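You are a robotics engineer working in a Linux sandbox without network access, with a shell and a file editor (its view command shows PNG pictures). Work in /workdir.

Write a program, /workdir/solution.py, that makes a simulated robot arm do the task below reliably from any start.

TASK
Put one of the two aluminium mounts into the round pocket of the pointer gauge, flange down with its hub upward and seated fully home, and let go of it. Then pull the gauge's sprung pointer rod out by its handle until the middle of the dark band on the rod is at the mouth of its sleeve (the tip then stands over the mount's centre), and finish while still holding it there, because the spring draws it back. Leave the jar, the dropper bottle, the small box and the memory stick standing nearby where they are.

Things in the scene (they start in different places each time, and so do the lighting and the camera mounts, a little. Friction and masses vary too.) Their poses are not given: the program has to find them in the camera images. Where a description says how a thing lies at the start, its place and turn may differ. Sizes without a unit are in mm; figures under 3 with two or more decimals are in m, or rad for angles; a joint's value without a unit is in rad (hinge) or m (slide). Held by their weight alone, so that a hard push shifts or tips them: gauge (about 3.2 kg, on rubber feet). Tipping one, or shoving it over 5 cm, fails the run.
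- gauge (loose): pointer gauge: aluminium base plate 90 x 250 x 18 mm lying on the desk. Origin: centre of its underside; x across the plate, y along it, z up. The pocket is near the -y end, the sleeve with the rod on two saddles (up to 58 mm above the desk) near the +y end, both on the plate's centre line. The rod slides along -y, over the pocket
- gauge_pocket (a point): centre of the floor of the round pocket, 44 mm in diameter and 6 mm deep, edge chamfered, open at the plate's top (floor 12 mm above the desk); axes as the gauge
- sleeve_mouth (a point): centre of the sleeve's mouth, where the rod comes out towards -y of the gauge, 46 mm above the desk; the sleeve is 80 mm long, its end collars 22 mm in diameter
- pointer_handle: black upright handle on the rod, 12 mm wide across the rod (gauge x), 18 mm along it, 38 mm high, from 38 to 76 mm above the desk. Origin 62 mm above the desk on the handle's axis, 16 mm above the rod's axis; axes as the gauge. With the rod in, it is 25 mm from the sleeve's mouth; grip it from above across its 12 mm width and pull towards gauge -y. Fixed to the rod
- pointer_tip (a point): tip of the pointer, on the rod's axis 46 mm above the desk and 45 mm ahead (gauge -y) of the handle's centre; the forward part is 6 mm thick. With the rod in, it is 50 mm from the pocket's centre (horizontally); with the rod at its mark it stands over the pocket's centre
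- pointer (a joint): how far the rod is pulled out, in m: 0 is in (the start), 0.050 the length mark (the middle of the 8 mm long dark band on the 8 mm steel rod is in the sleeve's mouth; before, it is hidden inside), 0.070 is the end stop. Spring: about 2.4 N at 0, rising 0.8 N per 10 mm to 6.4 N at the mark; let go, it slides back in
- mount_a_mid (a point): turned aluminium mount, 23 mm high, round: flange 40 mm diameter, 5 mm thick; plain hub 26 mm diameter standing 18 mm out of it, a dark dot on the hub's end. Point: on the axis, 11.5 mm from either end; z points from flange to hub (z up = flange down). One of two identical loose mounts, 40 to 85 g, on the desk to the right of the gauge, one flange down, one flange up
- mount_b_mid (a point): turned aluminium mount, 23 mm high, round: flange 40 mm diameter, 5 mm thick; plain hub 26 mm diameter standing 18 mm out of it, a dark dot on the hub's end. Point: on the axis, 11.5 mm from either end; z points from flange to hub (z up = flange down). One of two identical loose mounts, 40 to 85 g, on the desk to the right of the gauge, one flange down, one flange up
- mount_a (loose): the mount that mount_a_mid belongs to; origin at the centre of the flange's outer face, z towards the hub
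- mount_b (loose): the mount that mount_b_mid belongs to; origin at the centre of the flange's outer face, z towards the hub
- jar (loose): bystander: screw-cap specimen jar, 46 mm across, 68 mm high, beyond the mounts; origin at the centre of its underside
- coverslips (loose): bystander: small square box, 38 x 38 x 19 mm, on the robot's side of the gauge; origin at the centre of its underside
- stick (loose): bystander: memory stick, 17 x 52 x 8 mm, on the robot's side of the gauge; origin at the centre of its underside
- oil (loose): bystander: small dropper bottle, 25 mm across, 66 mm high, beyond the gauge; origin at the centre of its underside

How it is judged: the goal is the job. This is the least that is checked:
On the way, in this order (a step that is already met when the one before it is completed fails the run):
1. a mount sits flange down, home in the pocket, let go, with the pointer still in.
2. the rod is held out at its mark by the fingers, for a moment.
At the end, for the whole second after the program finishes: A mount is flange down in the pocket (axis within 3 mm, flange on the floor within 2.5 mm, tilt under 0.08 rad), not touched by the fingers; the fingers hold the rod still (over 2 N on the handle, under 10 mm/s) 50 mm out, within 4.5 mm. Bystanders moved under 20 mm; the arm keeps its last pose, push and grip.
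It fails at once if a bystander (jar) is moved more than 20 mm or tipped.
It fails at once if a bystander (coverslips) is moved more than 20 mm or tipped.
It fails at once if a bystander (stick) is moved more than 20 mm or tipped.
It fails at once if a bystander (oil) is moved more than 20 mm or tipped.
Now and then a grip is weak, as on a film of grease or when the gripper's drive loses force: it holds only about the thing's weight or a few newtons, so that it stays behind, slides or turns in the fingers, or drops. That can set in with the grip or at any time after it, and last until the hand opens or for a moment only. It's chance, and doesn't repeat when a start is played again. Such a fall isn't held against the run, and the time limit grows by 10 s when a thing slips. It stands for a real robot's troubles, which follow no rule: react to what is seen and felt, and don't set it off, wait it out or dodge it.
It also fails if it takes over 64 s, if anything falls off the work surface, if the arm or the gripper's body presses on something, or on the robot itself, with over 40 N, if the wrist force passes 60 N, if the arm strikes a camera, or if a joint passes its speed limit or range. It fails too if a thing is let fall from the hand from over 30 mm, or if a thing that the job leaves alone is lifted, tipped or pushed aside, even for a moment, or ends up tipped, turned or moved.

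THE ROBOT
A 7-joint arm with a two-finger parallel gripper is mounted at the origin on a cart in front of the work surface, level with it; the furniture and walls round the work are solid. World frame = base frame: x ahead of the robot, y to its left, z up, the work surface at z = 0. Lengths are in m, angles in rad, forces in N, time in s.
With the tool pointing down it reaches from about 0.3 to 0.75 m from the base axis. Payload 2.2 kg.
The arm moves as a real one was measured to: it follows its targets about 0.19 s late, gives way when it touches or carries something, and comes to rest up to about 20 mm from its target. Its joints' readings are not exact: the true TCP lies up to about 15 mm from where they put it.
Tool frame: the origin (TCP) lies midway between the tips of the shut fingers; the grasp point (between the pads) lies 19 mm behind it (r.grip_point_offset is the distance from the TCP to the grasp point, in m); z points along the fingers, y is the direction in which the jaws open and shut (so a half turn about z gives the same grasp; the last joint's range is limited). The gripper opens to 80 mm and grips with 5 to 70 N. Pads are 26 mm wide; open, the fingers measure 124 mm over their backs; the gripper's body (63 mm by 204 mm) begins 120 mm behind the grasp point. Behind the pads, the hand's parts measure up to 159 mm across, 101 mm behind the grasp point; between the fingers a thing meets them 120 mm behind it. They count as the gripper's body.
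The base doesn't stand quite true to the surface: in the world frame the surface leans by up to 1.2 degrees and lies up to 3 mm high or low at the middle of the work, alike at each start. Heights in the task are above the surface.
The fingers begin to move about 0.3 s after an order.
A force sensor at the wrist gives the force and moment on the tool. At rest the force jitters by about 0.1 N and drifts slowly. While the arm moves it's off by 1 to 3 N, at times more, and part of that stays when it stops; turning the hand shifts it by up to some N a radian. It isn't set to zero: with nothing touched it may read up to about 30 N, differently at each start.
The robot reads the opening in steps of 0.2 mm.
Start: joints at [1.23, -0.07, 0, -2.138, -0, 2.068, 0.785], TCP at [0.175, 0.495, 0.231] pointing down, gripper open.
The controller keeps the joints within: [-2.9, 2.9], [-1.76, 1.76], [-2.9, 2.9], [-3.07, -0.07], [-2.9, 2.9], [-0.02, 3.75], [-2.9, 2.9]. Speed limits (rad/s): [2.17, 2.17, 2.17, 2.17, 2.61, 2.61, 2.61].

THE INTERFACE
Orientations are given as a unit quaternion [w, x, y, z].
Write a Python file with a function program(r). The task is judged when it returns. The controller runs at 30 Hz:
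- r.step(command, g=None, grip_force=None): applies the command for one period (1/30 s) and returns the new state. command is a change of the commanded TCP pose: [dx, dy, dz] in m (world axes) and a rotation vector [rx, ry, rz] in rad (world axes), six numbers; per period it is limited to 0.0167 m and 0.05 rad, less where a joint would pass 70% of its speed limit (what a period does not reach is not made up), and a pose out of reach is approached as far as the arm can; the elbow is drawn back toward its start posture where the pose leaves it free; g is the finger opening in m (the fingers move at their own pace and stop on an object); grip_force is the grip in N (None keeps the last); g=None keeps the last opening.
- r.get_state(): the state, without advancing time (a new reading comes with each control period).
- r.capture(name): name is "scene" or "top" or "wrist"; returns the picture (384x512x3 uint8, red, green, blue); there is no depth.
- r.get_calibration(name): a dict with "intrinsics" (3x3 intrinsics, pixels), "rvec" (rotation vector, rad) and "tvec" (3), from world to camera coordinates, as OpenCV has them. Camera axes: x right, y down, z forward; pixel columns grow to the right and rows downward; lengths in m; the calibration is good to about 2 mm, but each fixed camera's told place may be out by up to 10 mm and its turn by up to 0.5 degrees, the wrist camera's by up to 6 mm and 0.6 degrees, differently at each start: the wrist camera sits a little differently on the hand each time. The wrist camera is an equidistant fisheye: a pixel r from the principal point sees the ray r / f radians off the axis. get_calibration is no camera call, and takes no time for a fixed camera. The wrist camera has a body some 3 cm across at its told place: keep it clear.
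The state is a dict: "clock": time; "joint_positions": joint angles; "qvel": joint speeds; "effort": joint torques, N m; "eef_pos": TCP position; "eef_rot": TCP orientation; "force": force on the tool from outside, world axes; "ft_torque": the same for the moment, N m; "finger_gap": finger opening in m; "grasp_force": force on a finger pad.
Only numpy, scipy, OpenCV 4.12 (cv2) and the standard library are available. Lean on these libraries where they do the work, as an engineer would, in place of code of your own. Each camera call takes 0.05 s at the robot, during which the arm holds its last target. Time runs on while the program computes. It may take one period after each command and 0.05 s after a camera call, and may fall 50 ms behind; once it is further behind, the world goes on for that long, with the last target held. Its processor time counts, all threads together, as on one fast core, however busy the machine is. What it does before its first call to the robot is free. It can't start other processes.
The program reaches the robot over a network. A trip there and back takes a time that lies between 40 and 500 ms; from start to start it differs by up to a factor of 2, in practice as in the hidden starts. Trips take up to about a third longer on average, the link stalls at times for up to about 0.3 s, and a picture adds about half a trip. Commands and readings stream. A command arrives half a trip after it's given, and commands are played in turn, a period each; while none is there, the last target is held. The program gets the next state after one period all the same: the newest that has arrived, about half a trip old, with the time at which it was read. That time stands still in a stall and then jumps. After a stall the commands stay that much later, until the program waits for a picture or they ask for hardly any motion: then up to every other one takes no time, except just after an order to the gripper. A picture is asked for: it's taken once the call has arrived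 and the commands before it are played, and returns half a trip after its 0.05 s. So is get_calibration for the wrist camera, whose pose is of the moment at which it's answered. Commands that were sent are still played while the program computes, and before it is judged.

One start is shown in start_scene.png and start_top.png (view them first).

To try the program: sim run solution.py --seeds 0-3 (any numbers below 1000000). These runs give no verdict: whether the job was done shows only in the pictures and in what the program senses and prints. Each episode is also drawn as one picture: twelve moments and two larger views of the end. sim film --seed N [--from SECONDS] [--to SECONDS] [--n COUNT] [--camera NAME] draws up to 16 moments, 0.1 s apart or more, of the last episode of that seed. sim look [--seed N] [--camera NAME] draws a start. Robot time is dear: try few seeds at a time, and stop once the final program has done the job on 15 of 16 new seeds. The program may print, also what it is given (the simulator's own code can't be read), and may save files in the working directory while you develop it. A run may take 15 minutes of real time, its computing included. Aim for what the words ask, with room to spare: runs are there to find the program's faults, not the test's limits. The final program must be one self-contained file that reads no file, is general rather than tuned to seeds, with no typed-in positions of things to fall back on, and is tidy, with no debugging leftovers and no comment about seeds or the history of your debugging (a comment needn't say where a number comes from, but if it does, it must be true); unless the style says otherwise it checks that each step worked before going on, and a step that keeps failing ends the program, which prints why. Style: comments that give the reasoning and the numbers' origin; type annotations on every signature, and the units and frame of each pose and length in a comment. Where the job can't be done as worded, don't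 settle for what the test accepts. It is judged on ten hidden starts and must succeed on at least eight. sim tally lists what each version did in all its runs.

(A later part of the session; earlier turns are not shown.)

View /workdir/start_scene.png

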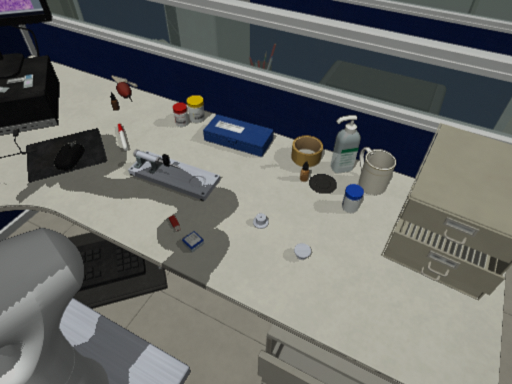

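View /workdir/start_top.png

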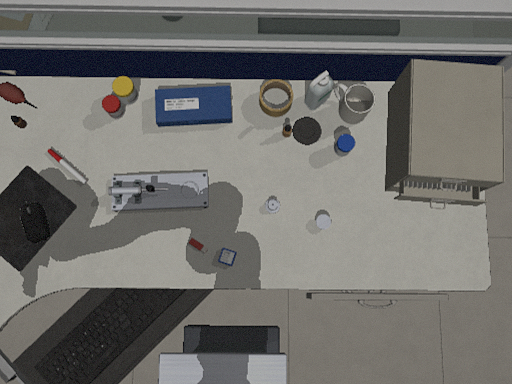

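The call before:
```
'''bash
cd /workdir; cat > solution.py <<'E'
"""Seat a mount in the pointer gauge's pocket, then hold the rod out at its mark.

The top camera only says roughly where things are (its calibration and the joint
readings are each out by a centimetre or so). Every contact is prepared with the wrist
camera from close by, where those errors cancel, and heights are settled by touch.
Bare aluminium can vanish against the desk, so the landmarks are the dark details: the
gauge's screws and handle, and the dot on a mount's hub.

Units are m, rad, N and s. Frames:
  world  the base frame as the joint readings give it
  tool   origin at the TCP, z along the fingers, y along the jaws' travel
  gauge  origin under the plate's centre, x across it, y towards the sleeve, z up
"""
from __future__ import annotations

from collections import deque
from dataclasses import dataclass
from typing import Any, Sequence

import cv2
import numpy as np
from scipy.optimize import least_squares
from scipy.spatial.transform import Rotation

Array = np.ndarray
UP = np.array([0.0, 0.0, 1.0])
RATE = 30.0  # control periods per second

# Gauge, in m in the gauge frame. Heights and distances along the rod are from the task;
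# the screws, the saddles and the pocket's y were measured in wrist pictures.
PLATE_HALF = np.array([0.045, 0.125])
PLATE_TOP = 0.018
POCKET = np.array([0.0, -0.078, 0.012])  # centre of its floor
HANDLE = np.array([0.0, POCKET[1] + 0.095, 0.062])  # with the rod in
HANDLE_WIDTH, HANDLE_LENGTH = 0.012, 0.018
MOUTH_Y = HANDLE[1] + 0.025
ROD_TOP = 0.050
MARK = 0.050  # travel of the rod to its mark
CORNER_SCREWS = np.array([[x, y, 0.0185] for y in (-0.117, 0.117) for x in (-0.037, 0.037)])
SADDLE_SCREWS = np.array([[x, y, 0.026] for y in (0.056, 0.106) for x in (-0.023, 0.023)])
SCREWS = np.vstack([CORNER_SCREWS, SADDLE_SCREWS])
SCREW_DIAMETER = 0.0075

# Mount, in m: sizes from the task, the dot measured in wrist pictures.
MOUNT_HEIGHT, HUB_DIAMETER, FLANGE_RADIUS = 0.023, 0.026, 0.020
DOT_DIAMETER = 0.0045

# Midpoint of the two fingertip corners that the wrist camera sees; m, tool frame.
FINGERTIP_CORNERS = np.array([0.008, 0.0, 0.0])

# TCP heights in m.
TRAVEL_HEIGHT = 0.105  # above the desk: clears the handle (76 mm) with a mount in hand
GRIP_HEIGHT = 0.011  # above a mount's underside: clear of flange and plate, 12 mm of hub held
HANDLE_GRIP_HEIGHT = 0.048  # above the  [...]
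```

View /tmp/m2.png

```text
00.png
gauge match 0.63
hub [ 0.569 -0.134  0.023] 0.89 0.37 [1.1  1.11 1.17]
hub [ 0.549 -0.445  0.023] 0.8 0.56 [0.79 0.79 0.79]
hub [ 0.561 -0.458  0.023] 0.78 0.31 [0.62 0.62 0.61]
hub [ 0.57  -0.419  0.023] 0.75 0.26 [0.79 0.79 0.78]
hub [ 0.72  -0.153  0.023] 0.68 0.49 [0.83 0.82 0.82]
hub [ 0.641 -0.268  0.023] 0.67 0.13 [0.78 0.78 0.79]
hub [ 0.601 -0.472  0.023] 0.67 0.18 [0.5  0.49 0.48]
hub [ 0.58  -0.497  0.023] 0.66 0.12 [0.73 0.73 0.72]
hub [ 0.712 -0.244  0.023] 0.65 0.24 [0.5 0.5 0.5]
hub [ 0.554 -0.134  0.023] 0.64 0.62 [0.99 0.99 1.04]
hub [ 0.72  -0.136  0.023] 0.63 0.5 [0.75 0.71 0.69]
hub [ 0.395 -0.157  0.023] 0.63 0.49 [0.94 0.94 0.96]
hub [ 0.398 -0.06   0.023] 0.61 0.47 [0.88 0.91 1.01]
hub [ 0.388 -0.082  0.023] 0.6 0.74 [0.75 0.79 0.91]
hub [ 0.696 -0.223  0.023] 0.58 0.17 [0.54 0.54 0.55]
hub [ 0.585 -0.475  0.023] 0.58 0.14 [0.73 0.73 0.73]
hub [ 0.672 -0.428  0.023] 0.57 0.14 [0.66 0.66 0.64]
hub [ 0.713 -0.498  0.023] 0.57 0.16 [0.78 0.77 0.74]
hub [ 0.713 -0.183  0.023] 0.56 0.29 [0.53 0.53 0.53]
hub [ 0.477 -0.034  0.023] 0.56 0.59 [0.92 0.92 0.96]
hub [ 0.637 -0.255  0.023] 0.56 0.13 [0.65 0.65 0.66]
hub [ 0.383 -0.136  0.023] 0.56 0.17 [1.02 1.02 1.05]
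hub [ 0.368 -0.04   0.023] 0.55 0.53 [0.84 0.88 0.99]
hub [ 0.639 -0.426  0.023] 0.54 0.11 [0.66 0.66 0.64]
hub [ 0.674 -0.495  0.023] 0.52 0.15 [0.79 0.77 0.74]
hub [ 0.36  -0.062  0.023] 0.52 0.61 [0.85 0.89 1.01]
hub [ 0.657 -0.427  0.023] 0.52 0.13 [0.67 0.66 0.65]
hub [ 0.362 -0.075  0.023] 0.51 0.71 [0.75 0.79 0.91]
hub [ 0.699 -0.198  0.023] 0.5 0.25 [0.52 0.52 0.53]
hub [ 0.383 -0.044  0.023] 0.5 0.4 [0.89 0.93 1.04]
hub [ 0.697 -0.497  0.023] 0.49 0.15 [0.78 0.77 0.74]
hub [ 0.448 -0.023  0.023] 0.46 0.45 [0.83 0.83 0.83]
[0.506 0.091 0.   ] -18 0.16391637299999995 0.06466905900000008
01.png
gauge match 0.61
hub [ 0.611 -0.304  0.023] 0.9 0.35 [0.93 0.99 1.02]
hub [0.651 0.083 0.023] 0.85 0.64 [0.83 0.88 0.92]
hub [ 0.32  -0.319  0.023] 0.76 0.46 [0.78 0.78 0.78]
hub [ 0.341 -0.167  0.023] 0.76 0.21 [0.84 0.84 0.84]
hub [0.639 0.079 0.023] 0.7 1.27 [0.71 0.73 0.74]
hub [0.44  0.095 0.023] 0.7 0.23 [0.94 0.88 0.88]
hub [0.338 0.019 0.023] 0.69 0.1 [0.85 0.86 0.85]
hub [0.335 0.049 0.023] 0.69 0.56 [0.66 0.67 0.67]
hub [ 0.679 -0.192  0.023] 0.66 0.17 [0.78 0.78 0.78]
hub [ 0.341 -0.153  0.023] 0.65 0.22 [0.84 0.84 0.84]
hub [ 0.339 -0.095  0.023] 0.63 0.23 [0.83 0.83 0.82]
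hub [ 0.32  -0.332  0.023] 0.63 0.2 [0.79 0.79 0.78]
hub [ 0.342 -0.29   0.023] 0.62 0.37 [0.72 0.73 0.73]
hub [ 0.339 -0.054  0.023] 0.62 0.19 [0.84 0.84 0.84]
hub [ 0.339 -0.023  0.023] 0.62 0.2 [0.85 0.85 0.85]
hub [ 0.338 -0.035  0.023] 0.61 0.1 [0.85 0.86 0.85]
hub [0.334 0.061 0.023] 0.61 0.22 [0.48 0.49 0.49]
hub [ 0.614 -0.29   0.023] 0.6 0.55 [0.82 0.87 0.9 ]
hub [0.336 0.033 0.023] 0.6 0.2 [0.82 0.84 0.83]
hub [ 0.341 -0.121  0.023] 0.58 0.12 [0.84 0.85 0.84]
hub [ 0.32  -0.282  0.023] 0.58 0.15 [0.79 0.79 0.78]
hub [ 0.341 -0.183  0.023] 0.58 0.17 [0.83 0.84 0.83]
hub [ 0.396 -0.171  0.023] 0.58 0.45 [0.86 0.88 0.9 ]
hub [0.338 0.    0.023] 0.57 0.1 [0.84 0.84 0.83]
hub [ 0.342 -0.345  0.023] 0.55 0.34 [0.73 0.74 0.74]
hub [ 0.328 -0.144  0.023] 0.55 0.12 [0.78 0.77 0.76]
hub [ 0.597 -0.298  0.023] 0.55 0.59 [0.71 0.75 0.78]
hub [ 0.419 -0.153  0.023] 0.55 0.44 [0.83 0.86 0.87]
hub [0.335 0.072 0.023] 0.55 0.19 [0.53 0.54 0.54]
hub [0.632 0.102 0.023] 0.54 0.6 [0.72 0.74 0.75]
hub [ 0.393 -0.051  0.023] 0.54 0.65 [0.78 0.83 0.95]
hub [ 0.32  -0.348  0.023] 0.53 0.13 [0.8 0.8 0.8]
hub [ 0.335 -0.253  0.023] 0.53 0.22 [0.76 0.76 0.75]
hub [ 0.41  -0.014  0.023] 0.53 0.46 [0.82 0.86 0.97]
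hub [ 0.32  -0.269  0.023] 0.52 0.1 [0.8  0.79 0.78]
hub [ 0.335 -0.238  0.023] 0.51 0.24 [0.76 0.76 0.75]
hub [0.332 0.084 0.023] 0.5 0.13 [0.43 0.44 0.45]
hub [ 0.599 -0.31   0.023] 0.5 0.21 [0.91 0.96 0.99]
hub [ 0.335 -0.268  0.023] 0.49 0.19 [0.75 0.74 0.74]
hub [ 0.396 -0.008  0.023] 0.48 0.48 [0.72 0.76 0.88]
hub [0.335 0.099 0.023] 0.46 0.13 [0.55 0.55 0.56]
hub [ 0.338 -0.365  0.023] 0.46 0.21 [0.75 0.75 0.74]
[0.657 0.213 0.   ] 24 0.14085517300000006 0.058519875
02.png
gauge match 0.52
hub [ 0.385 -0.262  0.023] 0.93 0.25 [0.94 0.97 1.04]
hub [ 0.661 -0.24   0.023] 0.9 0.1 [0.96 0.97 1.01]
hub [ 0.72  -0.115  0.023] 0.82 0.58 [0.94 0.94 0.93]
hub [ 0.632 -0.447  0.023] 0.73 0.29 [0.47 0.46 0.45]
hub [ 0.414 -0.093  0.023] 0.73 0.26 [0.8  0.8  0.79]
hub [ 0.385 -0.248  0.023] 0.73 0.4 [0.9  0.93 0.99]
hub [ 0.326 -0.202  0.023] 0.72 0.15 [0.67 0.66 0.65]
hub [ 0.599 -0.401  0.023] 0.7 0.24 [0.77 0.77 0.76]
hub [ 0.629 -0.54   0.023] 0.7 0.21 [0.51 0.51 0.5 ]
hub [ 0.709 -0.291  0.023] 0.7 0.12 [0.55 0.56 0.57]
hub [ 0.574 -0.573  0.023] 0.7 0.53 [0.62 0.62 0.61]
hub [ 0.332 -0.555  0.023] 0.69 0.16 [0.78 0.76 0.76]
hub [ 0.72  -0.292  0.023] 0.69 0.55 [0.41 0.41 0.44]
hub [ 0.593 -0.437  0.023] 0.69 0.21 [0.61 0.6  0.59]
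hub [ 0.336 -0.158  0.023] 0.68 0.34 [0.81 0.8  0.8 ]
hub [ 0.58  -0.426  0.023] 0.68 0.62 [0.78 0.78 0.78]
hub [ 0.628 -0.552  0.023] 0.68 0.48 [0.57 0.56 0.56]
hub [ 0.72  -0.212  0.023] 0.67 0.64 [0.78 0.78 0.79]
hub [ 0.347 -0.534  0.023] 0.67 0.18 [0.81 0.81 0.8 ]
hub [ 0.616 -0.566  0.023] 0.66 0.11 [0.74 0.75 0.75]
hub [ 0.72  -0.175  0.023] 0.66 0.6 [0.78 0.78 0.79]
hub [ 0.348 -0.559  0.023] 0.65 0.18 [0.84 0.84 0.83]
hub [ 0.34  -0.314  0.023] 0.65 0.51 [0.76 0.75 0.75]
hub [ 0.62  -0.242  0.023] 0.64 0.49 [0.84 0.85 0.87]
hub [ 0.612 -0.477  0.023] 0.64 0.13 [0.75 0.75 0.73]
hub [ 0.613 -0.464  0.023] 0.63 0.14 [0.77 0.76 0.75]
hub [ 0.562 -0.517  0.023] 0.63 0.23 [0.93 0.93 0.93]
hub [ 0.647 -0.262  0.023] 0.62 0.45 [0.84 0.84 0.87]
hub [ 0.32  -0.424  0.023] 0.62 0.21 [0.78 0.78 0.77]
hub [ 0.337 -0.179  0.023] 0.62 0.34 [0.78 0.78 0.78]
hub [ 0.64  -0.471  0.023] 0.62 0.13 [0.41 0.41 0.39]
hub [ 0.337 -0.498  0.023] 0.61 0.19 [0.78 0.76 0.76]
hub [ 0.61  -0.513  0.023] 0.61 0.11 [0.76 0.76 0.74]
hub [ 0.343 -0.427  0.023] 0.61 0.43 [0.76 0.76 0.76]
hub [ 0.346 -0.52   0.023] 0.61 0.19 [0.82 0.82 0.81]
hub [ 0.641 -0.563  0.023] 0.59 0.35 [0.68 0.67 0.66]
hub [ 0.72  -0.101  0.023] 0.59 0.23 [1.   0.99 0.99]
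hub [ 0.64  -0.509  0.023] 0.59 0.11 [0.45 0.45 0.44]
hub [ 0.32  -0.478  0.023] 0.58 0.13 [0.8  0.79 0.79]
hub [ 0.632 -0.497  0.023] 0.58 0.1 [0.41 0.41 0.4 ]
hub [ 0.342 -0.369  0.023] 0.58 0.55 [0.76 0.76 0.76]
hub [ 0.575 -0.525  0.023] 0.57 0.56 [0.68 0.67 0.67]
hub [ 0.343 -0.38   0.023] 0.57 0.57 [0.74 0.74 0.73]
hub [ 0.338 -0.204  0.023] 0.56 0.56 [0.78 0.78 0.77]
hub [ 0.601 -0.413  0.023] 0.56 0.16 [0.53 0.52 0.51]
hub [ 0.32  -0.436  0.023] 0.56 0.16 [0.79 0.78 0.77]
hub [ 0.34  -0.268  0.023] 0.55 0.48 [0.76 0.76 0.75]
hub [ 0.612 -0.5    0.023] 0.55 0.1 [0.75 0.74 0.73]
hub [ 0.32  -0.457  0.023] 0.54 0.18 [0.78 0.78 0.78]
hub [ 0.343 -0.401  0.023] 0.54 0.4 [0.78 0.78 0.77]
hub [ 0.342 -0.356  0.023] 0.54 0.47 [0.75 0.75 0.75]
hub [ 0.672 -0.405  0.023] 0.53 0.12 [0.66 0.66 0.65]
hub [ 0.611 -0.54   0.023] 0.53 0.23 [0.74 0.73 0.72]
hub [ 0.341 -0.34   0.023] 0.53 0.38 [0.78 0.78 0.78]
hub [ 0.66  -0.466  0.023] 0.53 0.15 [0.77 0.76 0.73]
hub [ 0.338 -0.245  0.023] 0.52 0.39 [0.76 0.76 0.76]
hub [ 0.34  -0.288  0.023] 0.52 0.61 [0.72 0.71 0.71]
hub [ 0.346 -0.485  0.023] 0.52 0.23 [0.82 0.81 0.81]
hub [ 0.345 -0.458  0.023] 0.52 0.49 [0.76 0.76 0.75]
hub [ 0.559 -0.551  0.023] 0.52 0.11 [0.95 0.95 0.94]
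hub [ 0.336 -0.12   0.023] 0.51 0.13 [0.85 0.84 0.84]
hub [ 0.336 -0.135  0.023] 0.51 0.13 [0.86 0.84 0.84]
hub [ 0.345 -0.446  0.023] 0.51 0.44 [0.77 0.76 0.76]
hub [ 0.716 -0.196  0.023] 0.5 0.18 [0.49 0.49 0.5 ]
hub [ 0.432 -0.093  0.023] 0.5 0.24 [0.49 0.5  0.53]
hub [ 0.621 -0.427  0.023] 0.5 0.12 [0.58 0.57 0.55]
hub [ 0.703 -0.407  0.023] 0.5 0.11 [0.65 0.65 0.63]
hub [ 0.32  -0.535  0.023] 0.5 0.11 [0.74 0.73 0.73]
hub [ 0.634 -0.403  0.023] 0.5 0.12 [0.67 0.67 0.64]
hub [ 0.576 -0.552  0.023] 0.49 0.37 [0.68 0.68 0.67]
hub [ 0.346 -0.472  0.023] 0.49 0.4 [0.78 0.78 0.77]
hub [ 0.653 -0.404  0.023] 0.49 0.1 [0.66 0.66 0.64]
hub [ 0.706 -0.469  0.023] 0.49 0.11 [0.8  0.79 0.76]
hub [ 0.32  -0.158  0.023] 0.48 0.11 [0.78 0.78 0.76]
hub [ 0.672 -0.467  0.023] 0.48 0.16 [0.78 0.77 0.74]
hub [ 0.579 -0.497  0.023] 0.47 0.14 [0.49 0.48 0.47]
hub [ 0.691 -0.406  0.023] 0.47 0.1 [0.66 0.65 0.64]
hub [ 0.69  -0.468  0.023] 0.46 0.14 [0.78 0.77 0.73]
[0.322 0.024 0.   ] -12 0.14276873400000012 0.06669673900000017
03.png
gauge match 0.63
hub [ 0.478 -0.308  0.023] 0.93 0.41 [1.05 1.08 1.15]
hub [ 0.594 -0.409  0.023] 0.84 0.33 [0.73 0.73 0.73]
hub [ 0.596 -0.571  0.023] 0.8 0.11 [0.82 0.82 0.8 ]
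hub [ 0.539 -0.268  0.023] 0.79 0.15 [1.01 1.04 1.06]
hub [ 0.72  -0.225  0.023] 0.78 0.69 [0.78 0.77 0.78]
hub [ 0.476 -0.283  0.023] 0.74 0.23 [1.01 1.02 1.05]
hub [ 0.585 -0.447  0.023] 0.73 0.44 [0.58 0.58 0.56]
hub [ 0.713 -0.202  0.023] 0.73 0.27 [0.56 0.56 0.56]
hub [ 0.338 -0.576  0.023] 0.73 0.2 [0.83 0.82 0.82]
hub [ 0.72  -0.181  0.023] 0.72 0.72 [0.75 0.75 0.75]
hub [ 0.573 -0.434  0.023] 0.71 0.7 [0.78 0.77 0.78]
hub [ 0.598 -0.597  0.023] 0.71 0.28 [0.71 0.7  0.69]
hub [ 0.608 -0.563  0.023] 0.7 0.2 [0.63 0.63 0.63]
hub [ 0.605 -0.484  0.023] 0.7 0.25 [0.69 0.69 0.67]
hub [ 0.339 -0.621  0.023] 0.68 0.23 [0.82 0.81 0.81]
hub [ 0.604 -0.51   0.023] 0.68 0.26 [0.68 0.68 0.66]
hub [ 0.553 -0.56   0.023] 0.68 0.22 [0.95 0.95 0.95]
hub [ 0.568 -0.531  0.023] 0.68 0.38 [0.7 0.7 0.7]
hub [ 0.616 -0.602  0.023] 0.66 0.26 [0.59 0.59 0.59]
hub [ 0.631 -0.564  0.023] 0.66 0.25 [0.71 0.7  0.69]
hub [ 0.614 -0.434  0.023] 0.65 0.11 [0.5  0.49 0.48]
hub [ 0.564 -0.241  0.023] 0.64 0.27 [0.99 1.   1.03]
hub [ 0.581 -0.639  0.023] 0.64 0.57 [0.73 0.72 0.7 ]
hub [ 0.603 -0.522  0.023] 0.62 0.19 [0.68 0.68 0.67]
hub [ 0.604 -0.471  0.023] 0.62 0.19 [0.73 0.73 0.7 ]
hub [ 0.63  -0.537  0.023] 0.62 0.12 [0.52 0.52 0.5 ]
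hub [ 0.601 -0.614  0.023] 0.61 0.19 [0.61 0.61 0.61]
hub [ 0.604 -0.497  0.023] 0.61 0.22 [0.69 0.7  0.69]
hub [ 0.338 -0.59   0.023] 0.61 0.17 [0.82 0.82 0.81]
hub [ 0.604 -0.549  0.023] 0.6 0.27 [0.67 0.68 0.66]
hub [ 0.681 -0.467  0.023] 0.6 0.12 [0.46 0.45 0.43]
hub [ 0.565 -0.559  0.023] 0.6 0.41 [0.76 0.76 0.76]
hub [ 0.7   -0.417  0.023] 0.6 0.21 [0.59 0.58 0.57]
hub [ 0.604 -0.639  0.023] 0.59 0.46 [0.71 0.7  0.69]
hub [ 0.329 -0.37   0.023] 0.59 0.26 [0.75 0.75 0.75]
hub [ 0.334 -0.216  0.023] 0.59 0.18 [0.82 0.82 0.82]
hub [ 0.565 -0.57   0.023] 0.59 0.43 [0.76 0.75 0.75]
hub [ 0.328 -0.308  0.023] 0.58 0.37 [0.71 0.71 0.71]
hub [ 0.329 -0.389  0.023] 0.57 0.29 [0.72 0.72 0.72]
hub [ 0.602 -0.535  0.023] 0.56 0.22 [0.68 0.68 0.66]
hub [ 0.676 -0.253  0.023] 0.55 0.14 [0.7  0.71 0.72]
hub [ 0.328 -0.295  0.023] 0.55 0.28 [0.73 0.73 0.72]
hub [ 0.717 -0.431  0.023] 0.55 0.1 [0.39 0.39 0.38]
hub [ 0.628 -0.614  0.023] 0.55 0.22 [0.67 0.67 0.66]
hub [ 0.471 -0.295  0.023] 0.54 0.59 [0.95 0.98 1.04]
hub [ 0.644 -0.476  0.023] 0.54 0.23 [0.73 0.72 0.69]
hub [ 0.54  -0.247  0.023] 0.54 0.53 [0.88 0.9  0.92]
hub [ 0.456 -0.297  0.023] 0.54 0.2 [0.98 1.   1.01]
hub [ 0.683 -0.416  0.023] 0.54 0.19 [0.59 0.58 0.58]
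hub [ 0.566 -0.584  0.023] 0.53 0.57 [0.65 0.65 0.65]
hub [ 0.33  -0.503  0.023] 0.53 0.24 [0.75 0.74 0.74]
hub [ 0.328 -0.321  0.023] 0.53 0.22 [0.74 0.74 0.73]
hub [ 0.623 -0.413  0.023] 0.53 0.16 [0.54 0.54 0.52]
hub [ 0.661 -0.415  0.023] 0.52 0.2 [0.59 0.58 0.57]
hub [ 0.642 -0.414  0.023] 0.52 0.18 [0.58 0.58 0.57]
hub [ 0.326 -0.56   0.023] 0.52 0.15 [0.76 0.75 0.74]
hub [ 0.63  -0.59   0.023] 0.51 0.22 [0.71 0.71 0.69]
hub [ 0.33  -0.401  0.023] 0.51 0.19 [0.76 0.75 0.75]
hub [ 0.33  -0.548  0.023] 0.51 0.12 [0.76 0.76 0.75]
hub [ 0.33  -0.521  0.023] 0.5 0.21 [0.75 0.74 0.73]
hub [ 0.673 -0.29   0.023] 0.5 0.27 [0.5  0.57 0.72]
hub [ 0.33  -0.537  0.023] 0.5 0.18 [0.74 0.74 0.73]
hub [ 0.572 -0.486  0.023] 0.49 0.13 [0.55 0.54 0.53]
hub [ 0.6   -0.627  0.023] 0.49 0.18 [0.63 0.63 0.63]
hub [ 0.33  -0.489  0.023] 0.49 0.19 [0.75 0.75 0.74]
hub [ 0.33  -0.473  0.023] 0.49 0.19 [0.75 0.74 0.73]
hub [ 0.609 -0.449  0.023] 0.48 0.13 [0.5  0.5  0.48]
hub [ 0.707 -0.479  0.023] 0.48 0.22 [0.73 0.73 0.7 ]
hub [ 0.328 -0.334  0.023] 0.48 0.19 [0.75 0.75 0.74]
hub [ 0.338 -0.639  0.023] 0.47 0.11 [0.8  0.81 0.81]
hub [ 0.571 -0.474  0.023] 0.46 0.1 [0.57 0.57 0.56]
hub [ 0.548 -0.548  0.023] 0.46 0.11 [0.96 0.96 0.96]
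[ 0.634 -0.041  0.   ] 3 0.14566348399999995 0.06652017999999993
04.png
gauge match 0.68
hub [ 0.568 -0.22   0.023] 0.9 0.36 [0.97 0.98 1.02]
hub [ 0.43  -0.206  0.023] 0.85 0.1 [1.   0.99 0.99]
hub [ 0.607 -0.56   0.023] 0.78 0.2 [0.61 0.6  0.58]
hub [ 0.547 -0.421  0.023] 0.78 0.9 [0.73 0.73 0.72]
hub [ 0.56  -0.433  0.023] 0.75 0.48 [0.51 0.49 0.47]
hub [ 0.662 -0.454  0.023] 0.71 0.15 [0.4  0.39 0.36]
hub [ 0.606 -0.482  0.023] 0.7 0.11 [0.41 0.39 0.37]
hub [ 0.395 -0.223  0.023] 0.7 0.12 [0.99 0.98 1.01]
hub [ 0.621 -0.463  0.023] 0.69 0.18 [0.66 0.65 0.62]
hub [ 0.542 -0.56   0.023] 0.68 0.41 [0.66 0.65 0.63]
hub [ 0.606 -0.528  0.023] 0.65 0.12 [0.46 0.43 0.4 ]
hub [ 0.715 -0.148  0.023] 0.65 0.54 [0.58 0.58 0.58]
hub [ 0.584 -0.551  0.023] 0.64 0.24 [0.56 0.54 0.53]
hub [ 0.408 -0.188  0.023] 0.64 0.32 [0.95 0.94 0.96]
hub [ 0.541 -0.548  0.023] 0.63 0.52 [0.65 0.64 0.63]
hub [ 0.58  -0.471  0.023] 0.63 0.27 [0.6  0.58 0.56]
hub [ 0.675 -0.464  0.023] 0.62 0.12 [0.63 0.61 0.58]
hub [ 0.569 -0.396  0.023] 0.61 0.44 [0.68 0.67 0.67]
hub [ 0.581 -0.485  0.023] 0.61 0.23 [0.59 0.57 0.55]
hub [ 0.607 -0.512  0.023] 0.61 0.12 [0.47 0.45 0.42]
hub [ 0.544 -0.091  0.023] 0.6 0.2 [0.97 0.97 0.99]
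hub [ 0.704 -0.154  0.023] 0.6 0.39 [0.52 0.52 0.51]
hub [ 0.586 -0.449  0.023] 0.6 0.36 [0.55 0.53 0.52]
hub [ 0.694 -0.206  0.023] 0.6 0.21 [0.44 0.43 0.44]
hub [ 0.595 -0.548  0.023] 0.6 0.27 [0.49 0.47 0.46]
hub [ 0.528 -0.514  0.023] 0.59 0.4 [0.89 0.88 0.87]
hub [ 0.554 -0.219  0.023] 0.58 0.49 [0.88 0.87 0.91]
hub [ 0.523 -0.086  0.023] 0.58 0.17 [0.97 0.96 0.99]
hub [ 0.704 -0.466  0.023] 0.57 0.19 [0.65 0.63 0.6 ]
hub [ 0.629 -0.452  0.023] 0.57 0.1 [0.37 0.36 0.33]
hub [ 0.683 -0.094  0.023] 0.57 0.33 [0.59 0.53 0.46]
hub [ 0.58  -0.537  0.023] 0.57 0.38 [0.59 0.57 0.55]
hub [ 0.573 -0.558  0.023] 0.57 0.11 [0.73 0.71 0.69]
hub [ 0.658 -0.401  0.023] 0.56 0.31 [0.54 0.53 0.51]
hub [ 0.685 -0.182  0.023] 0.56 0.3 [0.54 0.54 0.54]
hub [ 0.636 -0.4    0.023] 0.55 0.3 [0.53 0.52 0.5 ]
hub [ 0.72  -0.466  0.023] 0.54 0.17 [0.65 0.63 0.61]
hub [ 0.542 -0.536  0.023] 0.53 0.39 [0.63 0.62 0.61]
hub [ 0.678 -0.278  0.023] 0.52 0.33 [0.46 0.45 0.45]
hub [ 0.603 -0.449  0.023] 0.51 0.14 [0.34 0.32 0.3 ]
hub [ 0.578 -0.522  0.023] 0.51 0.23 [0.6  0.58 0.56]
hub [ 0.586 -0.436  0.023] 0.51 0.19 [0.41 0.39 0.36]
hub [ 0.547 -0.511  0.023] 0.5 0.2 [0.49 0.47 0.45]
hub [ 0.525 -0.538  0.023] 0.5 0.23 [0.91 0.91 0.91]
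hub [ 0.705 -0.084  0.023] 0.5 0.71 [0.35 0.35 0.34]
hub [ 0.594 -0.398  0.023] 0.49 0.26 [0.53 0.52 0.5 ]
hub [ 0.546 -0.475  0.023] 0.49 0.14 [0.49 0.47 0.45]
hub [ 0.674 -0.402  0.023] 0.49 0.26 [0.53 0.52 0.5 ]
hub [ 0.615 -0.399  0.023] 0.47 0.27 [0.53 0.52 0.51]
hub [ 0.548 -0.461  0.023] 0.46 0.24 [0.49 0.48 0.46]
< truncated lines 289-2477 >
...  0.023] 0.5 0.18 [0.56 0.54 0.57]
hub [ 0.563 -0.607  0.023] 0.5 0.19 [0.51 0.49 0.51]
hub [ 0.577 -0.611  0.023] 0.49 0.16 [0.61 0.59 0.62]
hub [ 0.68  -0.431  0.023] 0.48 0.16 [0.58 0.57 0.56]
hub [ 0.558 -0.49   0.023] 0.47 0.19 [0.63 0.61 0.63]
hub [ 0.695 -0.245  0.023] 0.47 0.12 [0.49 0.48 0.5 ]
hub [ 0.628 -0.278  0.023] 0.47 0.23 [0.39 0.42 0.55]
hub [ 0.567 -0.457  0.023] 0.46 0.13 [0.46 0.45 0.45]
hub [ 0.593 -0.421  0.023] 0.45 0.12 [0.59 0.57 0.58]
[ 0.512 -0.014  0.   ] 9 0.15342047799999925 0.0653982089999996
37.png
gauge match 0.63
hub [ 0.595 -0.254  0.023] 0.91 0.34 [0.97 0.99 1.08]
hub [ 0.554 -0.442  0.023] 0.8 0.53 [0.54 0.53 0.53]
hub [ 0.565 -0.406  0.023] 0.79 0.46 [0.72 0.72 0.72]
hub [ 0.52  -0.04   0.023] 0.74 1.02 [0.81 0.81 0.85]
hub [ 0.542 -0.429  0.023] 0.74 0.93 [0.75 0.75 0.75]
hub [ 0.628 -0.466  0.023] 0.73 0.14 [0.42 0.42 0.4 ]
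hub [ 0.657 -0.249  0.023] 0.69 0.4 [0.49 0.49 0.52]
hub [ 0.523 -0.52   0.023] 0.68 0.51 [0.87 0.86 0.87]
hub [ 0.679 -0.47   0.023] 0.68 0.11 [0.4  0.4  0.39]
hub [ 0.72  -0.485  0.023] 0.68 0.14 [0.68 0.67 0.67]
hub [ 0.72  -0.146  0.023] 0.65 0.72 [0.79 0.77 0.76]
hub [ 0.69  -0.481  0.023] 0.62 0.11 [0.64 0.64 0.63]
hub [ 0.627 -0.454  0.023] 0.62 0.11 [0.35 0.35 0.33]
hub [ 0.709 -0.172  0.023] 0.61 0.36 [0.58 0.58 0.59]
hub [ 0.583 -0.261  0.023] 0.61 0.35 [0.9  0.92 0.98]
hub [ 0.577 -0.459  0.023] 0.6 0.27 [0.59 0.59 0.59]
hub [ 0.635 -0.413  0.023] 0.59 0.26 [0.56 0.56 0.55]
hub [ 0.36  -0.04   0.023] 0.58 0.62 [0.75 0.76 0.8 ]
hub [ 0.55  -0.049  0.023] 0.58 0.34 [0.92 0.92 0.96]
hub [ 0.572 -0.494  0.023] 0.58 0.18 [0.62 0.61 0.62]
hub [ 0.481 -0.389  0.023] 0.58 0.47 [0.88 0.89 0.92]
hub [ 0.54  -0.478  0.023] 0.57 0.3 [0.49 0.47 0.47]
hub [ 0.57  -0.25   0.023] 0.57 0.14 [0.97 0.97 1.01]
hub [ 0.573 -0.048  0.023] 0.56 0.27 [0.95 0.96 0.98]
hub [ 0.59  -0.408  0.023] 0.56 0.27 [0.56 0.56 0.55]
hub [ 0.588 -0.437  0.023] 0.56 0.12 [0.4  0.39 0.38]
hub [ 0.654 -0.468  0.023] 0.56 0.12 [0.41 0.4  0.39]
hub [ 0.64  -0.467  0.023] 0.55 0.13 [0.41 0.41 0.39]
hub [ 0.603 -0.41   0.023] 0.55 0.18 [0.51 0.51 0.5 ]
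hub [ 0.577 -0.446  0.023] 0.54 0.19 [0.43 0.42 0.42]
hub [ 0.465 -0.418  0.023] 0.54 0.13 [0.97 0.97 1.02]
hub [ 0.573 -0.508  0.023] 0.54 0.19 [0.57 0.57 0.58]
hub [ 0.54  -0.52   0.023] 0.53 0.24 [0.44 0.43 0.43]
hub [ 0.583 -0.246  0.023] 0.53 0.55 [0.83 0.85 0.92]
hub [ 0.694 -0.187  0.023] 0.52 0.26 [0.53 0.52 0.53]
hub [ 0.697 -0.226  0.023] 0.52 0.15 [0.45 0.45 0.46]
hub [ 0.6   -0.047  0.023] 0.52 0.36 [0.9  0.9  0.93]
hub [ 0.6   -0.47   0.023] 0.52 0.13 [0.36 0.35 0.34]
hub [ 0.662 -0.479  0.023] 0.51 0.24 [0.66 0.66 0.65]
hub [ 0.573 -0.481  0.023] 0.51 0.15 [0.61 0.6  0.61]
hub [ 0.597 -0.506  0.023] 0.51 0.1 [0.4  0.4  0.39]
hub [ 0.698 -0.419  0.023] 0.49 0.22 [0.55 0.55 0.55]
hub [ 0.466 -0.398  0.023] 0.49 0.36 [0.88 0.88 0.92]
hub [ 0.691 -0.213  0.023] 0.49 0.2 [0.5  0.49 0.51]
hub [ 0.619 -0.413  0.023] 0.47 0.12 [0.46 0.45 0.44]
hub [ 0.72  -0.239  0.023] 0.47 0.19 [0.47 0.47 0.48]
hub [ 0.684 -0.418  0.023] 0.45 0.1 [0.49 0.48 0.48]
[0.565 0.078 0.   ] 3 0.1533321179999998 0.060746477000000354
38.png
gauge match 0.63
hub [ 0.346 -0.277  0.023] 0.91 0.38 [0.98 0.99 1.07]
hub [ 0.552 -0.102  0.023] 0.83 0.68 [0.87 0.87 0.93]
hub [ 0.72  -0.397  0.023] 0.82 0.32 [0.88 0.88 0.89]
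hub [ 0.506 -0.432  0.023] 0.82 0.88 [0.75 0.75 0.74]
hub [ 0.514 -0.573  0.023] 0.79 0.17 [0.72 0.7  0.71]
hub [ 0.529 -0.412  0.023] 0.78 0.4 [0.71 0.7  0.71]
hub [ 0.352 -0.29   0.023] 0.75 0.12 [0.96 0.97 1.02]
hub [ 0.522 -0.536  0.023] 0.73 0.24 [0.62 0.61 0.61]
hub [ 0.537 -0.564  0.023] 0.72 0.27 [0.49 0.49 0.48]
hub [ 0.626 -0.102  0.023] 0.72 0.61 [0.85 0.86 0.91]
hub [ 0.72  -0.337  0.023] 0.71 0.64 [0.85 0.85 0.84]
hub [ 0.683 -0.246  0.023] 0.7 0.22 [0.48 0.48 0.48]
hub [ 0.712 -0.459  0.023] 0.7 0.13 [0.38 0.37 0.36]
hub [ 0.537 -0.464  0.023] 0.68 0.29 [0.61 0.61 0.61]
hub [ 0.542 -0.538  0.023] 0.68 0.11 [0.4  0.39 0.39]
hub [ 0.715 -0.257  0.023] 0.67 0.17 [0.5  0.49 0.5 ]
hub [ 0.468 -0.542  0.023] 0.66 0.21 [0.94 0.94 0.94]
hub [ 0.469 -0.556  0.023] 0.66 0.28 [0.92 0.92 0.92]
hub [ 0.516 -0.446  0.023] 0.65 0.25 [0.54 0.53 0.53]
hub [ 0.67  -0.315  0.023] 0.65 0.33 [0.41 0.45 0.59]
hub [ 0.54  -0.102  0.023] 0.64 0.77 [0.82 0.82 0.83]
hub [ 0.56  -0.486  0.023] 0.63 0.14 [0.42 0.4  0.4 ]
hub [ 0.614 -0.26   0.023] 0.62 0.16 [0.98 0.98 1.  ]
hub [ 0.479 -0.521  0.023] 0.62 0.31 [0.85 0.84 0.84]
hub [ 0.688 -0.193  0.023] 0.62 0.26 [0.56 0.55 0.56]
hub [ 0.633 -0.442  0.023] 0.62 0.1 [0.39 0.39 0.38]
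hub [ 0.503 -0.451  0.023] 0.6 0.18 [0.52 0.51 0.51]
hub [ 0.53  -0.551  0.023] 0.6 0.37 [0.58 0.56 0.57]
hub [ 0.592 -0.113  0.023] 0.6 0.44 [0.9  0.91 0.92]
hub [ 0.575 -0.481  0.023] 0.6 0.21 [0.66 0.65 0.64]
hub [ 0.641 -0.493  0.023] 0.59 0.21 [0.68 0.68 0.66]
hub [ 0.706 -0.176  0.023] 0.59 0.17 [0.56 0.53 0.5 ]
hub [ 0.637 -0.431  0.023] 0.59 0.19 [0.6  0.58 0.58]
hub [ 0.613 -0.113  0.023] 0.59 0.38 [0.92 0.92 0.94]
hub [ 0.559 -0.505  0.023] 0.58 0.12 [0.46 0.45 0.44]
hub [ 0.366 -0.102  0.023] 0.58 0.42 [0.81 0.82 0.86]
hub [ 0.381 -0.106  0.023] 0.57 0.41 [0.73 0.77 0.89]
hub [ 0.596 -0.485  0.023] 0.57 0.2 [0.69 0.68 0.67]
hub [ 0.531 -0.486  0.023] 0.57 0.25 [0.63 0.62 0.62]
hub [ 0.577 -0.42   0.023] 0.57 0.16 [0.6  0.59 0.59]
hub [ 0.487 -0.533  0.023] 0.56 0.37 [0.65 0.65 0.65]
hub [ 0.517 -0.56   0.023] 0.56 0.2 [0.68 0.67 0.68]
hub [ 0.681 -0.439  0.023] 0.56 0.16 [0.57 0.56 0.56]
hub [ 0.628 -0.49   0.023] 0.56 0.18 [0.68 0.66 0.65]
hub [ 0.525 -0.524  0.023] 0.56 0.2 [0.62 0.61 0.61]
hub [ 0.48  -0.582  0.023] 0.56 0.57 [0.6  0.59 0.59]
hub [ 0.596 -0.268  0.023] 0.56 0.4 [0.87 0.86 0.88]
hub [ 0.673 -0.497  0.023] 0.56 0.16 [0.65 0.63 0.62]
hub [ 0.692 -0.286  0.023] 0.56 0.31 [0.5  0.56 0.72]
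hub [ 0.482 -0.567  0.023] 0.56 0.32 [0.63 0.62 0.62]
hub [ 0.34  -0.264  0.023] 0.55 0.41 [0.89 0.89 0.96]
hub [ 0.671 -0.218  0.023] 0.55 0.16 [0.62 0.61 0.62]
hub [ 0.706 -0.493  0.023] 0.55 0.12 [0.42 0.41 0.4 ]
hub [ 0.708 -0.505  0.023] 0.54 0.17 [0.68 0.67 0.66]
hub [ 0.614 -0.427  0.023] 0.54 0.17 [0.58 0.58 0.57]
hub [ 0.71  -0.165  0.023] 0.54 0.22 [0.62 0.56 0.52]
hub [ 0.543 -0.477  0.023] 0.53 0.16 [0.56 0.55 0.56]
hub [ 0.593 -0.288  0.023] 0.53 0.39 [0.86 0.86 0.87]
hub [ 0.531 -0.501  0.023] 0.53 0.18 [0.6  0.59 0.59]
hub [ 0.689 -0.501  0.023] 0.52 0.19 [0.67 0.65 0.65]
hub [ 0.699 -0.188  0.023] 0.51 0.16 [0.54 0.54 0.54]
hub [ 0.551 -0.563  0.023] 0.51 0.15 [0.58 0.57 0.56]
hub [ 0.672 -0.281  0.023] 0.51 0.21 [0.59 0.59 0.6 ]
hub [ 0.551 -0.416  0.023] 0.5 0.14 [0.58 0.58 0.57]
hub [ 0.548 -0.58   0.023] 0.5 0.24 [0.61 0.59 0.59]
hub [ 0.66  -0.299  0.023] 0.5 0.17 [0.51 0.51 0.53]
hub [ 0.606 -0.3    0.023] 0.5 0.26 [0.92 0.92 0.94]
hub [ 0.485 -0.552  0.023] 0.5 0.33 [0.6  0.59 0.59]
hub [ 0.675 -0.231  0.023] 0.49 0.13 [0.47 0.47 0.48]
hub [ 0.498 -0.478  0.023] 0.48 0.12 [0.54 0.53 0.52]
hub [ 0.72  -0.365  0.023] 0.45 0.3 [0.61 0.61 0.61]
hub [ 0.705 -0.443  0.023] 0.45 0.15 [0.57 0.57 0.56]
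[0.599 0.015 0.   ] 3 0.14013448299999887 0.06724021099999966
39.png
gauge match 0.70
hub [ 0.499 -0.338  0.023] 0.92 0.3 [0.98 1.   1.11]
hub [ 0.657 -0.142  0.023] 0.77 0.14 [0.99 1.   1.05]
hub [ 0.58  -0.439  0.023] 0.76 0.72 [0.72 0.71 0.71]
hub [ 0.559 -0.532  0.023] 0.76 0.39 [0.92 0.91 0.92]
hub [ 0.614 -0.593  0.023] 0.74 0.49 [0.62 0.61 0.62]
hub [ 0.683 -0.135  0.023] 0.74 0.85 [0.83 0.85 0.94]
hub [ 0.573 -0.577  0.023] 0.72 0.42 [0.69 0.68 0.69]
hub [ 0.337 -0.17   0.023] 0.72 0.18 [0.77 0.77 0.78]
hub [ 0.609 -0.54   0.023] 0.71 0.26 [0.62 0.6  0.62]
hub [ 0.601 -0.416  0.023] 0.7 0.41 [0.67 0.67 0.67]
hub [ 0.604 -0.578  0.023] 0.69 0.12 [0.73 0.72 0.75]
hub [ 0.339 -0.188  0.023] 0.69 0.21 [0.8  0.8  0.83]
hub [ 0.336 -0.3    0.023] 0.69 0.39 [0.65 0.65 0.67]
hub [ 0.72  -0.217  0.023] 0.69 1.04 [0.79 0.79 0.79]
hub [ 0.592 -0.452  0.023] 0.68 0.42 [0.53 0.52 0.52]
hub [ 0.328 -0.221  0.023] 0.68 0.25 [0.55 0.54 0.57]
hub [ 0.72  -0.197  0.023] 0.67 1.09 [0.82 0.81 0.81]
hub [ 0.601 -0.436  0.023] 0.67 0.11 [0.52 0.51 0.5 ]
hub [ 0.681 -0.472  0.023] 0.67 0.14 [0.42 0.4  0.4 ]
hub [ 0.604 -0.135  0.023] 0.66 0.23 [0.97 0.97 0.97]
hub [ 0.61  -0.515  0.023] 0.66 0.27 [0.62 0.61 0.62]
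hub [ 0.638 -0.548  0.023] 0.66 0.14 [0.49 0.47 0.47]
hub [ 0.638 -0.591  0.023] 0.66 0.27 [0.63 0.62 0.63]
hub [ 0.64  -0.496  0.023] 0.65 0.12 [0.47 0.46 0.44]
hub [ 0.611 -0.554  0.023] 0.65 0.41 [0.6  0.59 0.6 ]
hub [ 0.68  -0.285  0.023] 0.63 0.36 [0.59 0.59 0.61]
hub [ 0.632 -0.462  0.023] 0.63 0.15 [0.38 0.37 0.36]
hub [ 0.639 -0.578  0.023] 0.63 0.21 [0.63 0.62 0.62]
hub [ 0.638 -0.561  0.023] 0.62 0.16 [0.54 0.53 0.53]
hub [ 0.339 -0.312  0.023] 0.61 0.41 [0.71 0.69 0.72]
hub [ 0.343 -0.573  0.023] 0.61 0.22 [0.76 0.76 0.78]
hub [ 0.57  -0.3    0.023] 0.61 0.3 [0.94 0.95 1.  ]
hub [ 0.589 -0.306  0.023] 0.6 0.13 [0.97 0.97 1.01]
hub [ 0.342 -0.461  0.023] 0.6 0.14 [0.76 0.75 0.77]
hub [ 0.572 -0.59   0.023] 0.6 0.43 [0.6  0.59 0.59]
hub [ 0.617 -0.468  0.023] 0.59 0.22 [0.58 0.57 0.58]
hub [ 0.344 -0.531  0.023] 0.59 0.17 [0.79 0.8  0.82]
hub [ 0.341 -0.38   0.023] 0.59 0.28 [0.78 0.77 0.79]
hub [ 0.576 -0.527  0.023] 0.59 0.17 [0.56 0.55 0.54]
hub [ 0.617 -0.479  0.023] 0.58 0.19 [0.58 0.57 0.6 ]
hub [ 0.611 -0.528  0.023] 0.58 0.22 [0.6  0.59 0.6 ]
hub [ 0.333 -0.41   0.023] 0.58 0.21 [0.67 0.67 0.7 ]
hub [ 0.338 -0.158  0.023] 0.58 0.12 [0.79 0.79 0.81]
hub [ 0.652 -0.419  0.023] 0.57 0.25 [0.56 0.54 0.53]
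hub [ 0.343 -0.593  0.023] 0.57 0.21 [0.76 0.75 0.78]
hub [ 0.626 -0.577  0.023] 0.57 0.21 [0.49 0.48 0.49]
hub [ 0.612 -0.503  0.023] 0.57 0.19 [0.61 0.61 0.62]
hub [ 0.332 -0.422  0.023] 0.57 0.13 [0.69 0.68 0.72]
hub [ 0.638 -0.604  0.023] 0.57 0.2 [0.63 0.63 0.64]
hub [ 0.34  -0.271  0.023] 0.56 0.23 [0.77 0.77 0.78]
hub [ 0.32  -0.169  0.023] 0.56 0.16 [0.69 0.69 0.72]
hub [ 0.34  -0.369  0.023] 0.56 0.32 [0.73 0.73 0.75]
hub [ 0.616 -0.456  0.023] 0.55 0.24 [0.45 0.43 0.43]
hub [ 0.573 -0.565  0.023] 0.54 0.41 [0.65 0.65 0.66]
hub [ 0.343 -0.549  0.023] 0.54 0.23 [0.74 0.74 0.76]
hub [ 0.335 -0.496  0.023] 0.54 0.19 [0.68 0.68 0.71]
hub [ 0.691 -0.421  0.023] 0.53 0.2 [0.56 0.55 0.54]
hub [ 0.491 -0.326  0.023] 0.53 0.56 [0.84 0.85 0.94]
hub [ 0.342 -0.448  0.023] 0.53 0.18 [0.74 0.74 0.76]
hub [ 0.497 -0.314  0.023] 0.53 0.15 [0.97 0.97 1.01]
hub [ 0.333 -0.325  0.023] 0.52 0.23 [0.67 0.66 0.69]
hub [ 0.676 -0.42   0.023] 0.52 0.22 [0.56 0.55 0.55]
hub [ 0.573 -0.542  0.023] 0.51 0.27 [0.67 0.66 0.67]
hub [ 0.635 -0.418  0.023] 0.51 0.2 [0.55 0.55 0.54]
hub [ 0.332 -0.347  0.023] 0.51 0.17 [0.68 0.68 0.71]
hub [ 0.605 -0.615  0.023] 0.51 0.2 [0.62 0.61 0.62]
hub [ 0.335 -0.519  0.023] 0.51 0.18 [0.67 0.67 0.71]
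hub [ 0.625 -0.615  0.023] 0.5 0.18 [0.48 0.46 0.47]
hub [ 0.33  -0.25   0.023] 0.49 0.12 [0.69 0.68 0.72]
hub [ 0.576 -0.508  0.023] 0.49 0.12 [0.56 0.55 0.54]
hub [ 0.579 -0.478  0.023] 0.46 0.1 [0.54 0.53 0.52]
hub [ 0.571 -0.609  0.023] 0.45 0.12 [0.55 0.54 0.53]
[ 0.668 -0.017  0.   ] -3 0.14137238200000013 0.07028321199999965
op.png
gauge match 0.63
hub [ 0.486 -0.241  0.023] 0.79 0.21 [0.99 1.01 1.04]
hub [ 0.428 -0.636  0.023] 0.79 0.23 [0.84 0.83 0.83]
hub [ 0.358 -0.635  0.023] 0.79 0.24 [0.83 0.82 0.82]
hub [ 0.393 -0.635  0.023] 0.78 0.24 [0.85 0.84 0.84]
hub [ 0.463 -0.637  0.023] 0.77 0.24 [0.84 0.83 0.83]
hub [ 0.499 -0.637  0.023] 0.76 0.25 [0.85 0.84 0.84]
hub [ 0.32  -0.629  0.023] 0.75 0.2 [0.88 0.88 0.88]
hub [ 0.544 -0.407  0.023] 0.74 0.78 [0.79 0.8  0.79]
hub [ 0.627 -0.401  0.023] 0.71 0.12 [0.35 0.35 0.34]
hub [ 0.544 -0.619  0.023] 0.71 0.21 [0.64 0.63 0.61]
hub [ 0.553 -0.419  0.023] 0.69 0.46 [0.59 0.59 0.58]
hub [ 0.58  -0.436  0.023] 0.69 0.36 [0.61 0.61 0.6 ]
hub [ 0.545 -0.608  0.023] 0.68 0.22 [0.59 0.58 0.55]
hub [ 0.565 -0.567  0.023] 0.68 0.31 [0.68 0.68 0.66]
hub [ 0.593 -0.585  0.023] 0.67 0.22 [0.72 0.71 0.68]
hub [ 0.574 -0.547  0.023] 0.67 0.22 [0.6 0.6 0.6]
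hub [ 0.72  -0.257  0.023] 0.66 0.22 [0.7 0.7 0.7]
hub [ 0.575 -0.534  0.023] 0.64 0.26 [0.61 0.6  0.6 ]
hub [ 0.593 -0.526  0.023] 0.63 0.15 [0.57 0.58 0.55]
hub [ 0.565 -0.628  0.023] 0.62 0.4 [0.58 0.58 0.56]
hub [ 0.61  -0.389  0.023] 0.62 0.23 [0.52 0.51 0.5 ]
hub [ 0.593 -0.572  0.023] 0.61 0.15 [0.72 0.71 0.69]
hub [ 0.565 -0.383  0.023] 0.61 0.4 [0.75 0.75 0.75]
hub [ 0.54  -0.474  0.023] 0.6 0.18 [0.62 0.62 0.6 ]
hub [ 0.532 -0.552  0.023] 0.6 0.38 [0.7  0.69 0.68]
hub [ 0.571 -0.494  0.023] 0.6 0.23 [0.66 0.65 0.64]
hub [ 0.532 -0.625  0.023] 0.59 0.4 [0.72 0.71 0.69]
hub [ 0.576 -0.472  0.023] 0.58 0.22 [0.62 0.62 0.62]
hub [ 0.54  -0.495  0.023] 0.58 0.18 [0.61 0.61 0.59]
hub [ 0.528 -0.496  0.023] 0.57 0.31 [0.87 0.87 0.86]
hub [ 0.72  -0.459  0.023] 0.57 0.2 [0.76 0.75 0.71]
hub [ 0.577 -0.459  0.023] 0.57 0.31 [0.62 0.61 0.61]
hub [ 0.595 -0.553  0.023] 0.57 0.17 [0.72 0.71 0.7 ]
hub [ 0.571 -0.642  0.023] 0.57 0.31 [0.52 0.52 0.5 ]
hub [ 0.584 -0.679  0.023] 0.56 0.36 [0.68 0.67 0.64]
hub [ 0.518 -0.511  0.023] 0.56 0.14 [0.97 0.97 0.97]
hub [ 0.443 -0.692  0.023] 0.56 0.11 [0.74 0.73 0.71]
hub [ 0.668 -0.259  0.023] 0.55 0.25 [0.6  0.61 0.64]
hub [ 0.499 -0.235  0.023] 0.55 0.26 [0.92 0.92 0.95]
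hub [ 0.571 -0.52   0.023] 0.55 0.4 [0.65 0.65 0.63]
hub [ 0.596 -0.542  0.023] 0.55 0.14 [0.74 0.73 0.71]
hub [ 0.63  -0.451  0.023] 0.55 0.24 [0.74 0.72 0.69]
hub [ 0.524 -0.532  0.023] 0.54 0.24 [0.9  0.9  0.89]
hub [ 0.596 -0.689  0.023] 0.54 0.21 [0.79 0.77 0.75]
hub [ 0.655 -0.443  0.023] 0.53 0.12 [0.43 0.42 0.4 ]
hub [ 0.674 -0.697  0.023] 0.53 0.28 [0.77 0.76 0.73]
hub [ 0.571 -0.611  0.023] 0.52 0.14 [0.48 0.47 0.45]
hub [ 0.673 -0.394  0.023] 0.52 0.11 [0.48 0.47 0.46]
hub [ 0.577 -0.573  0.023] 0.51 0.13 [0.57 0.56 0.55]
hub [ 0.602 -0.446  0.023] 0.51 0.12 [0.51 0.5  0.49]
hub [ 0.693 -0.457  0.023] 0.51 0.21 [0.75 0.73 0.7 ]
hub [ 0.706 -0.7    0.023] 0.51 0.2 [0.78 0.77 0.74]
hub [ 0.693 -0.395  0.023] 0.5 0.18 [0.57 0.57 0.55]
hub [ 0.615 -0.691  0.023] 0.5 0.27 [0.77 0.76 0.73]
hub [ 0.653 -0.391  0.023] 0.5 0.16 [0.55 0.55 0.54]
hub [ 0.615 -0.45   0.023] 0.5 0.2 [0.73 0.71 0.68]
hub [ 0.57  -0.596  0.023] 0.49 0.27 [0.57 0.57 0.57]
hub [ 0.653 -0.695  0.023] 0.49 0.29 [0.77 0.76 0.73]
hub [ 0.532 -0.572  0.023] 0.48 0.11 [0.61 0.61 0.59]
hub [ 0.578 -0.663  0.023] 0.48 0.11 [0.58 0.58 0.55]
hub [ 0.543 -0.44   0.023] 0.47 0.13 [0.63 0.63 0.61]
hub [ 0.571 -0.507  0.023] 0.47 0.22 [0.63 0.63 0.62]
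hub [ 0.624 -0.389  0.023] 0.46 0.18 [0.57 0.57 0.55]
hub [ 0.715 -0.396  0.023] 0.45 0.17 [0.57 0.57 0.56]
[ 0.547 -0.109  0.   ] 15 0.1473473150000011 0.06520222899999872
[ -3.1570751   15.55264228 189.87226785]
[ -3.22446148  15.55056712 189.52456247]
[ -3.19261768  15.54352732 189.30883579]
[ -3.14978159  15.57850619 189.40928385]
[ -3.10651029  15.55082279 189.25179326]
[ -3.15873475  15.60250517 189.48061428]
[ -3.03657651  15.39147115 188.70487147]
[ -3.1915414  15.4155099 188.9554446]
[ -3.09809142  15.41081767 188.58695154]
```

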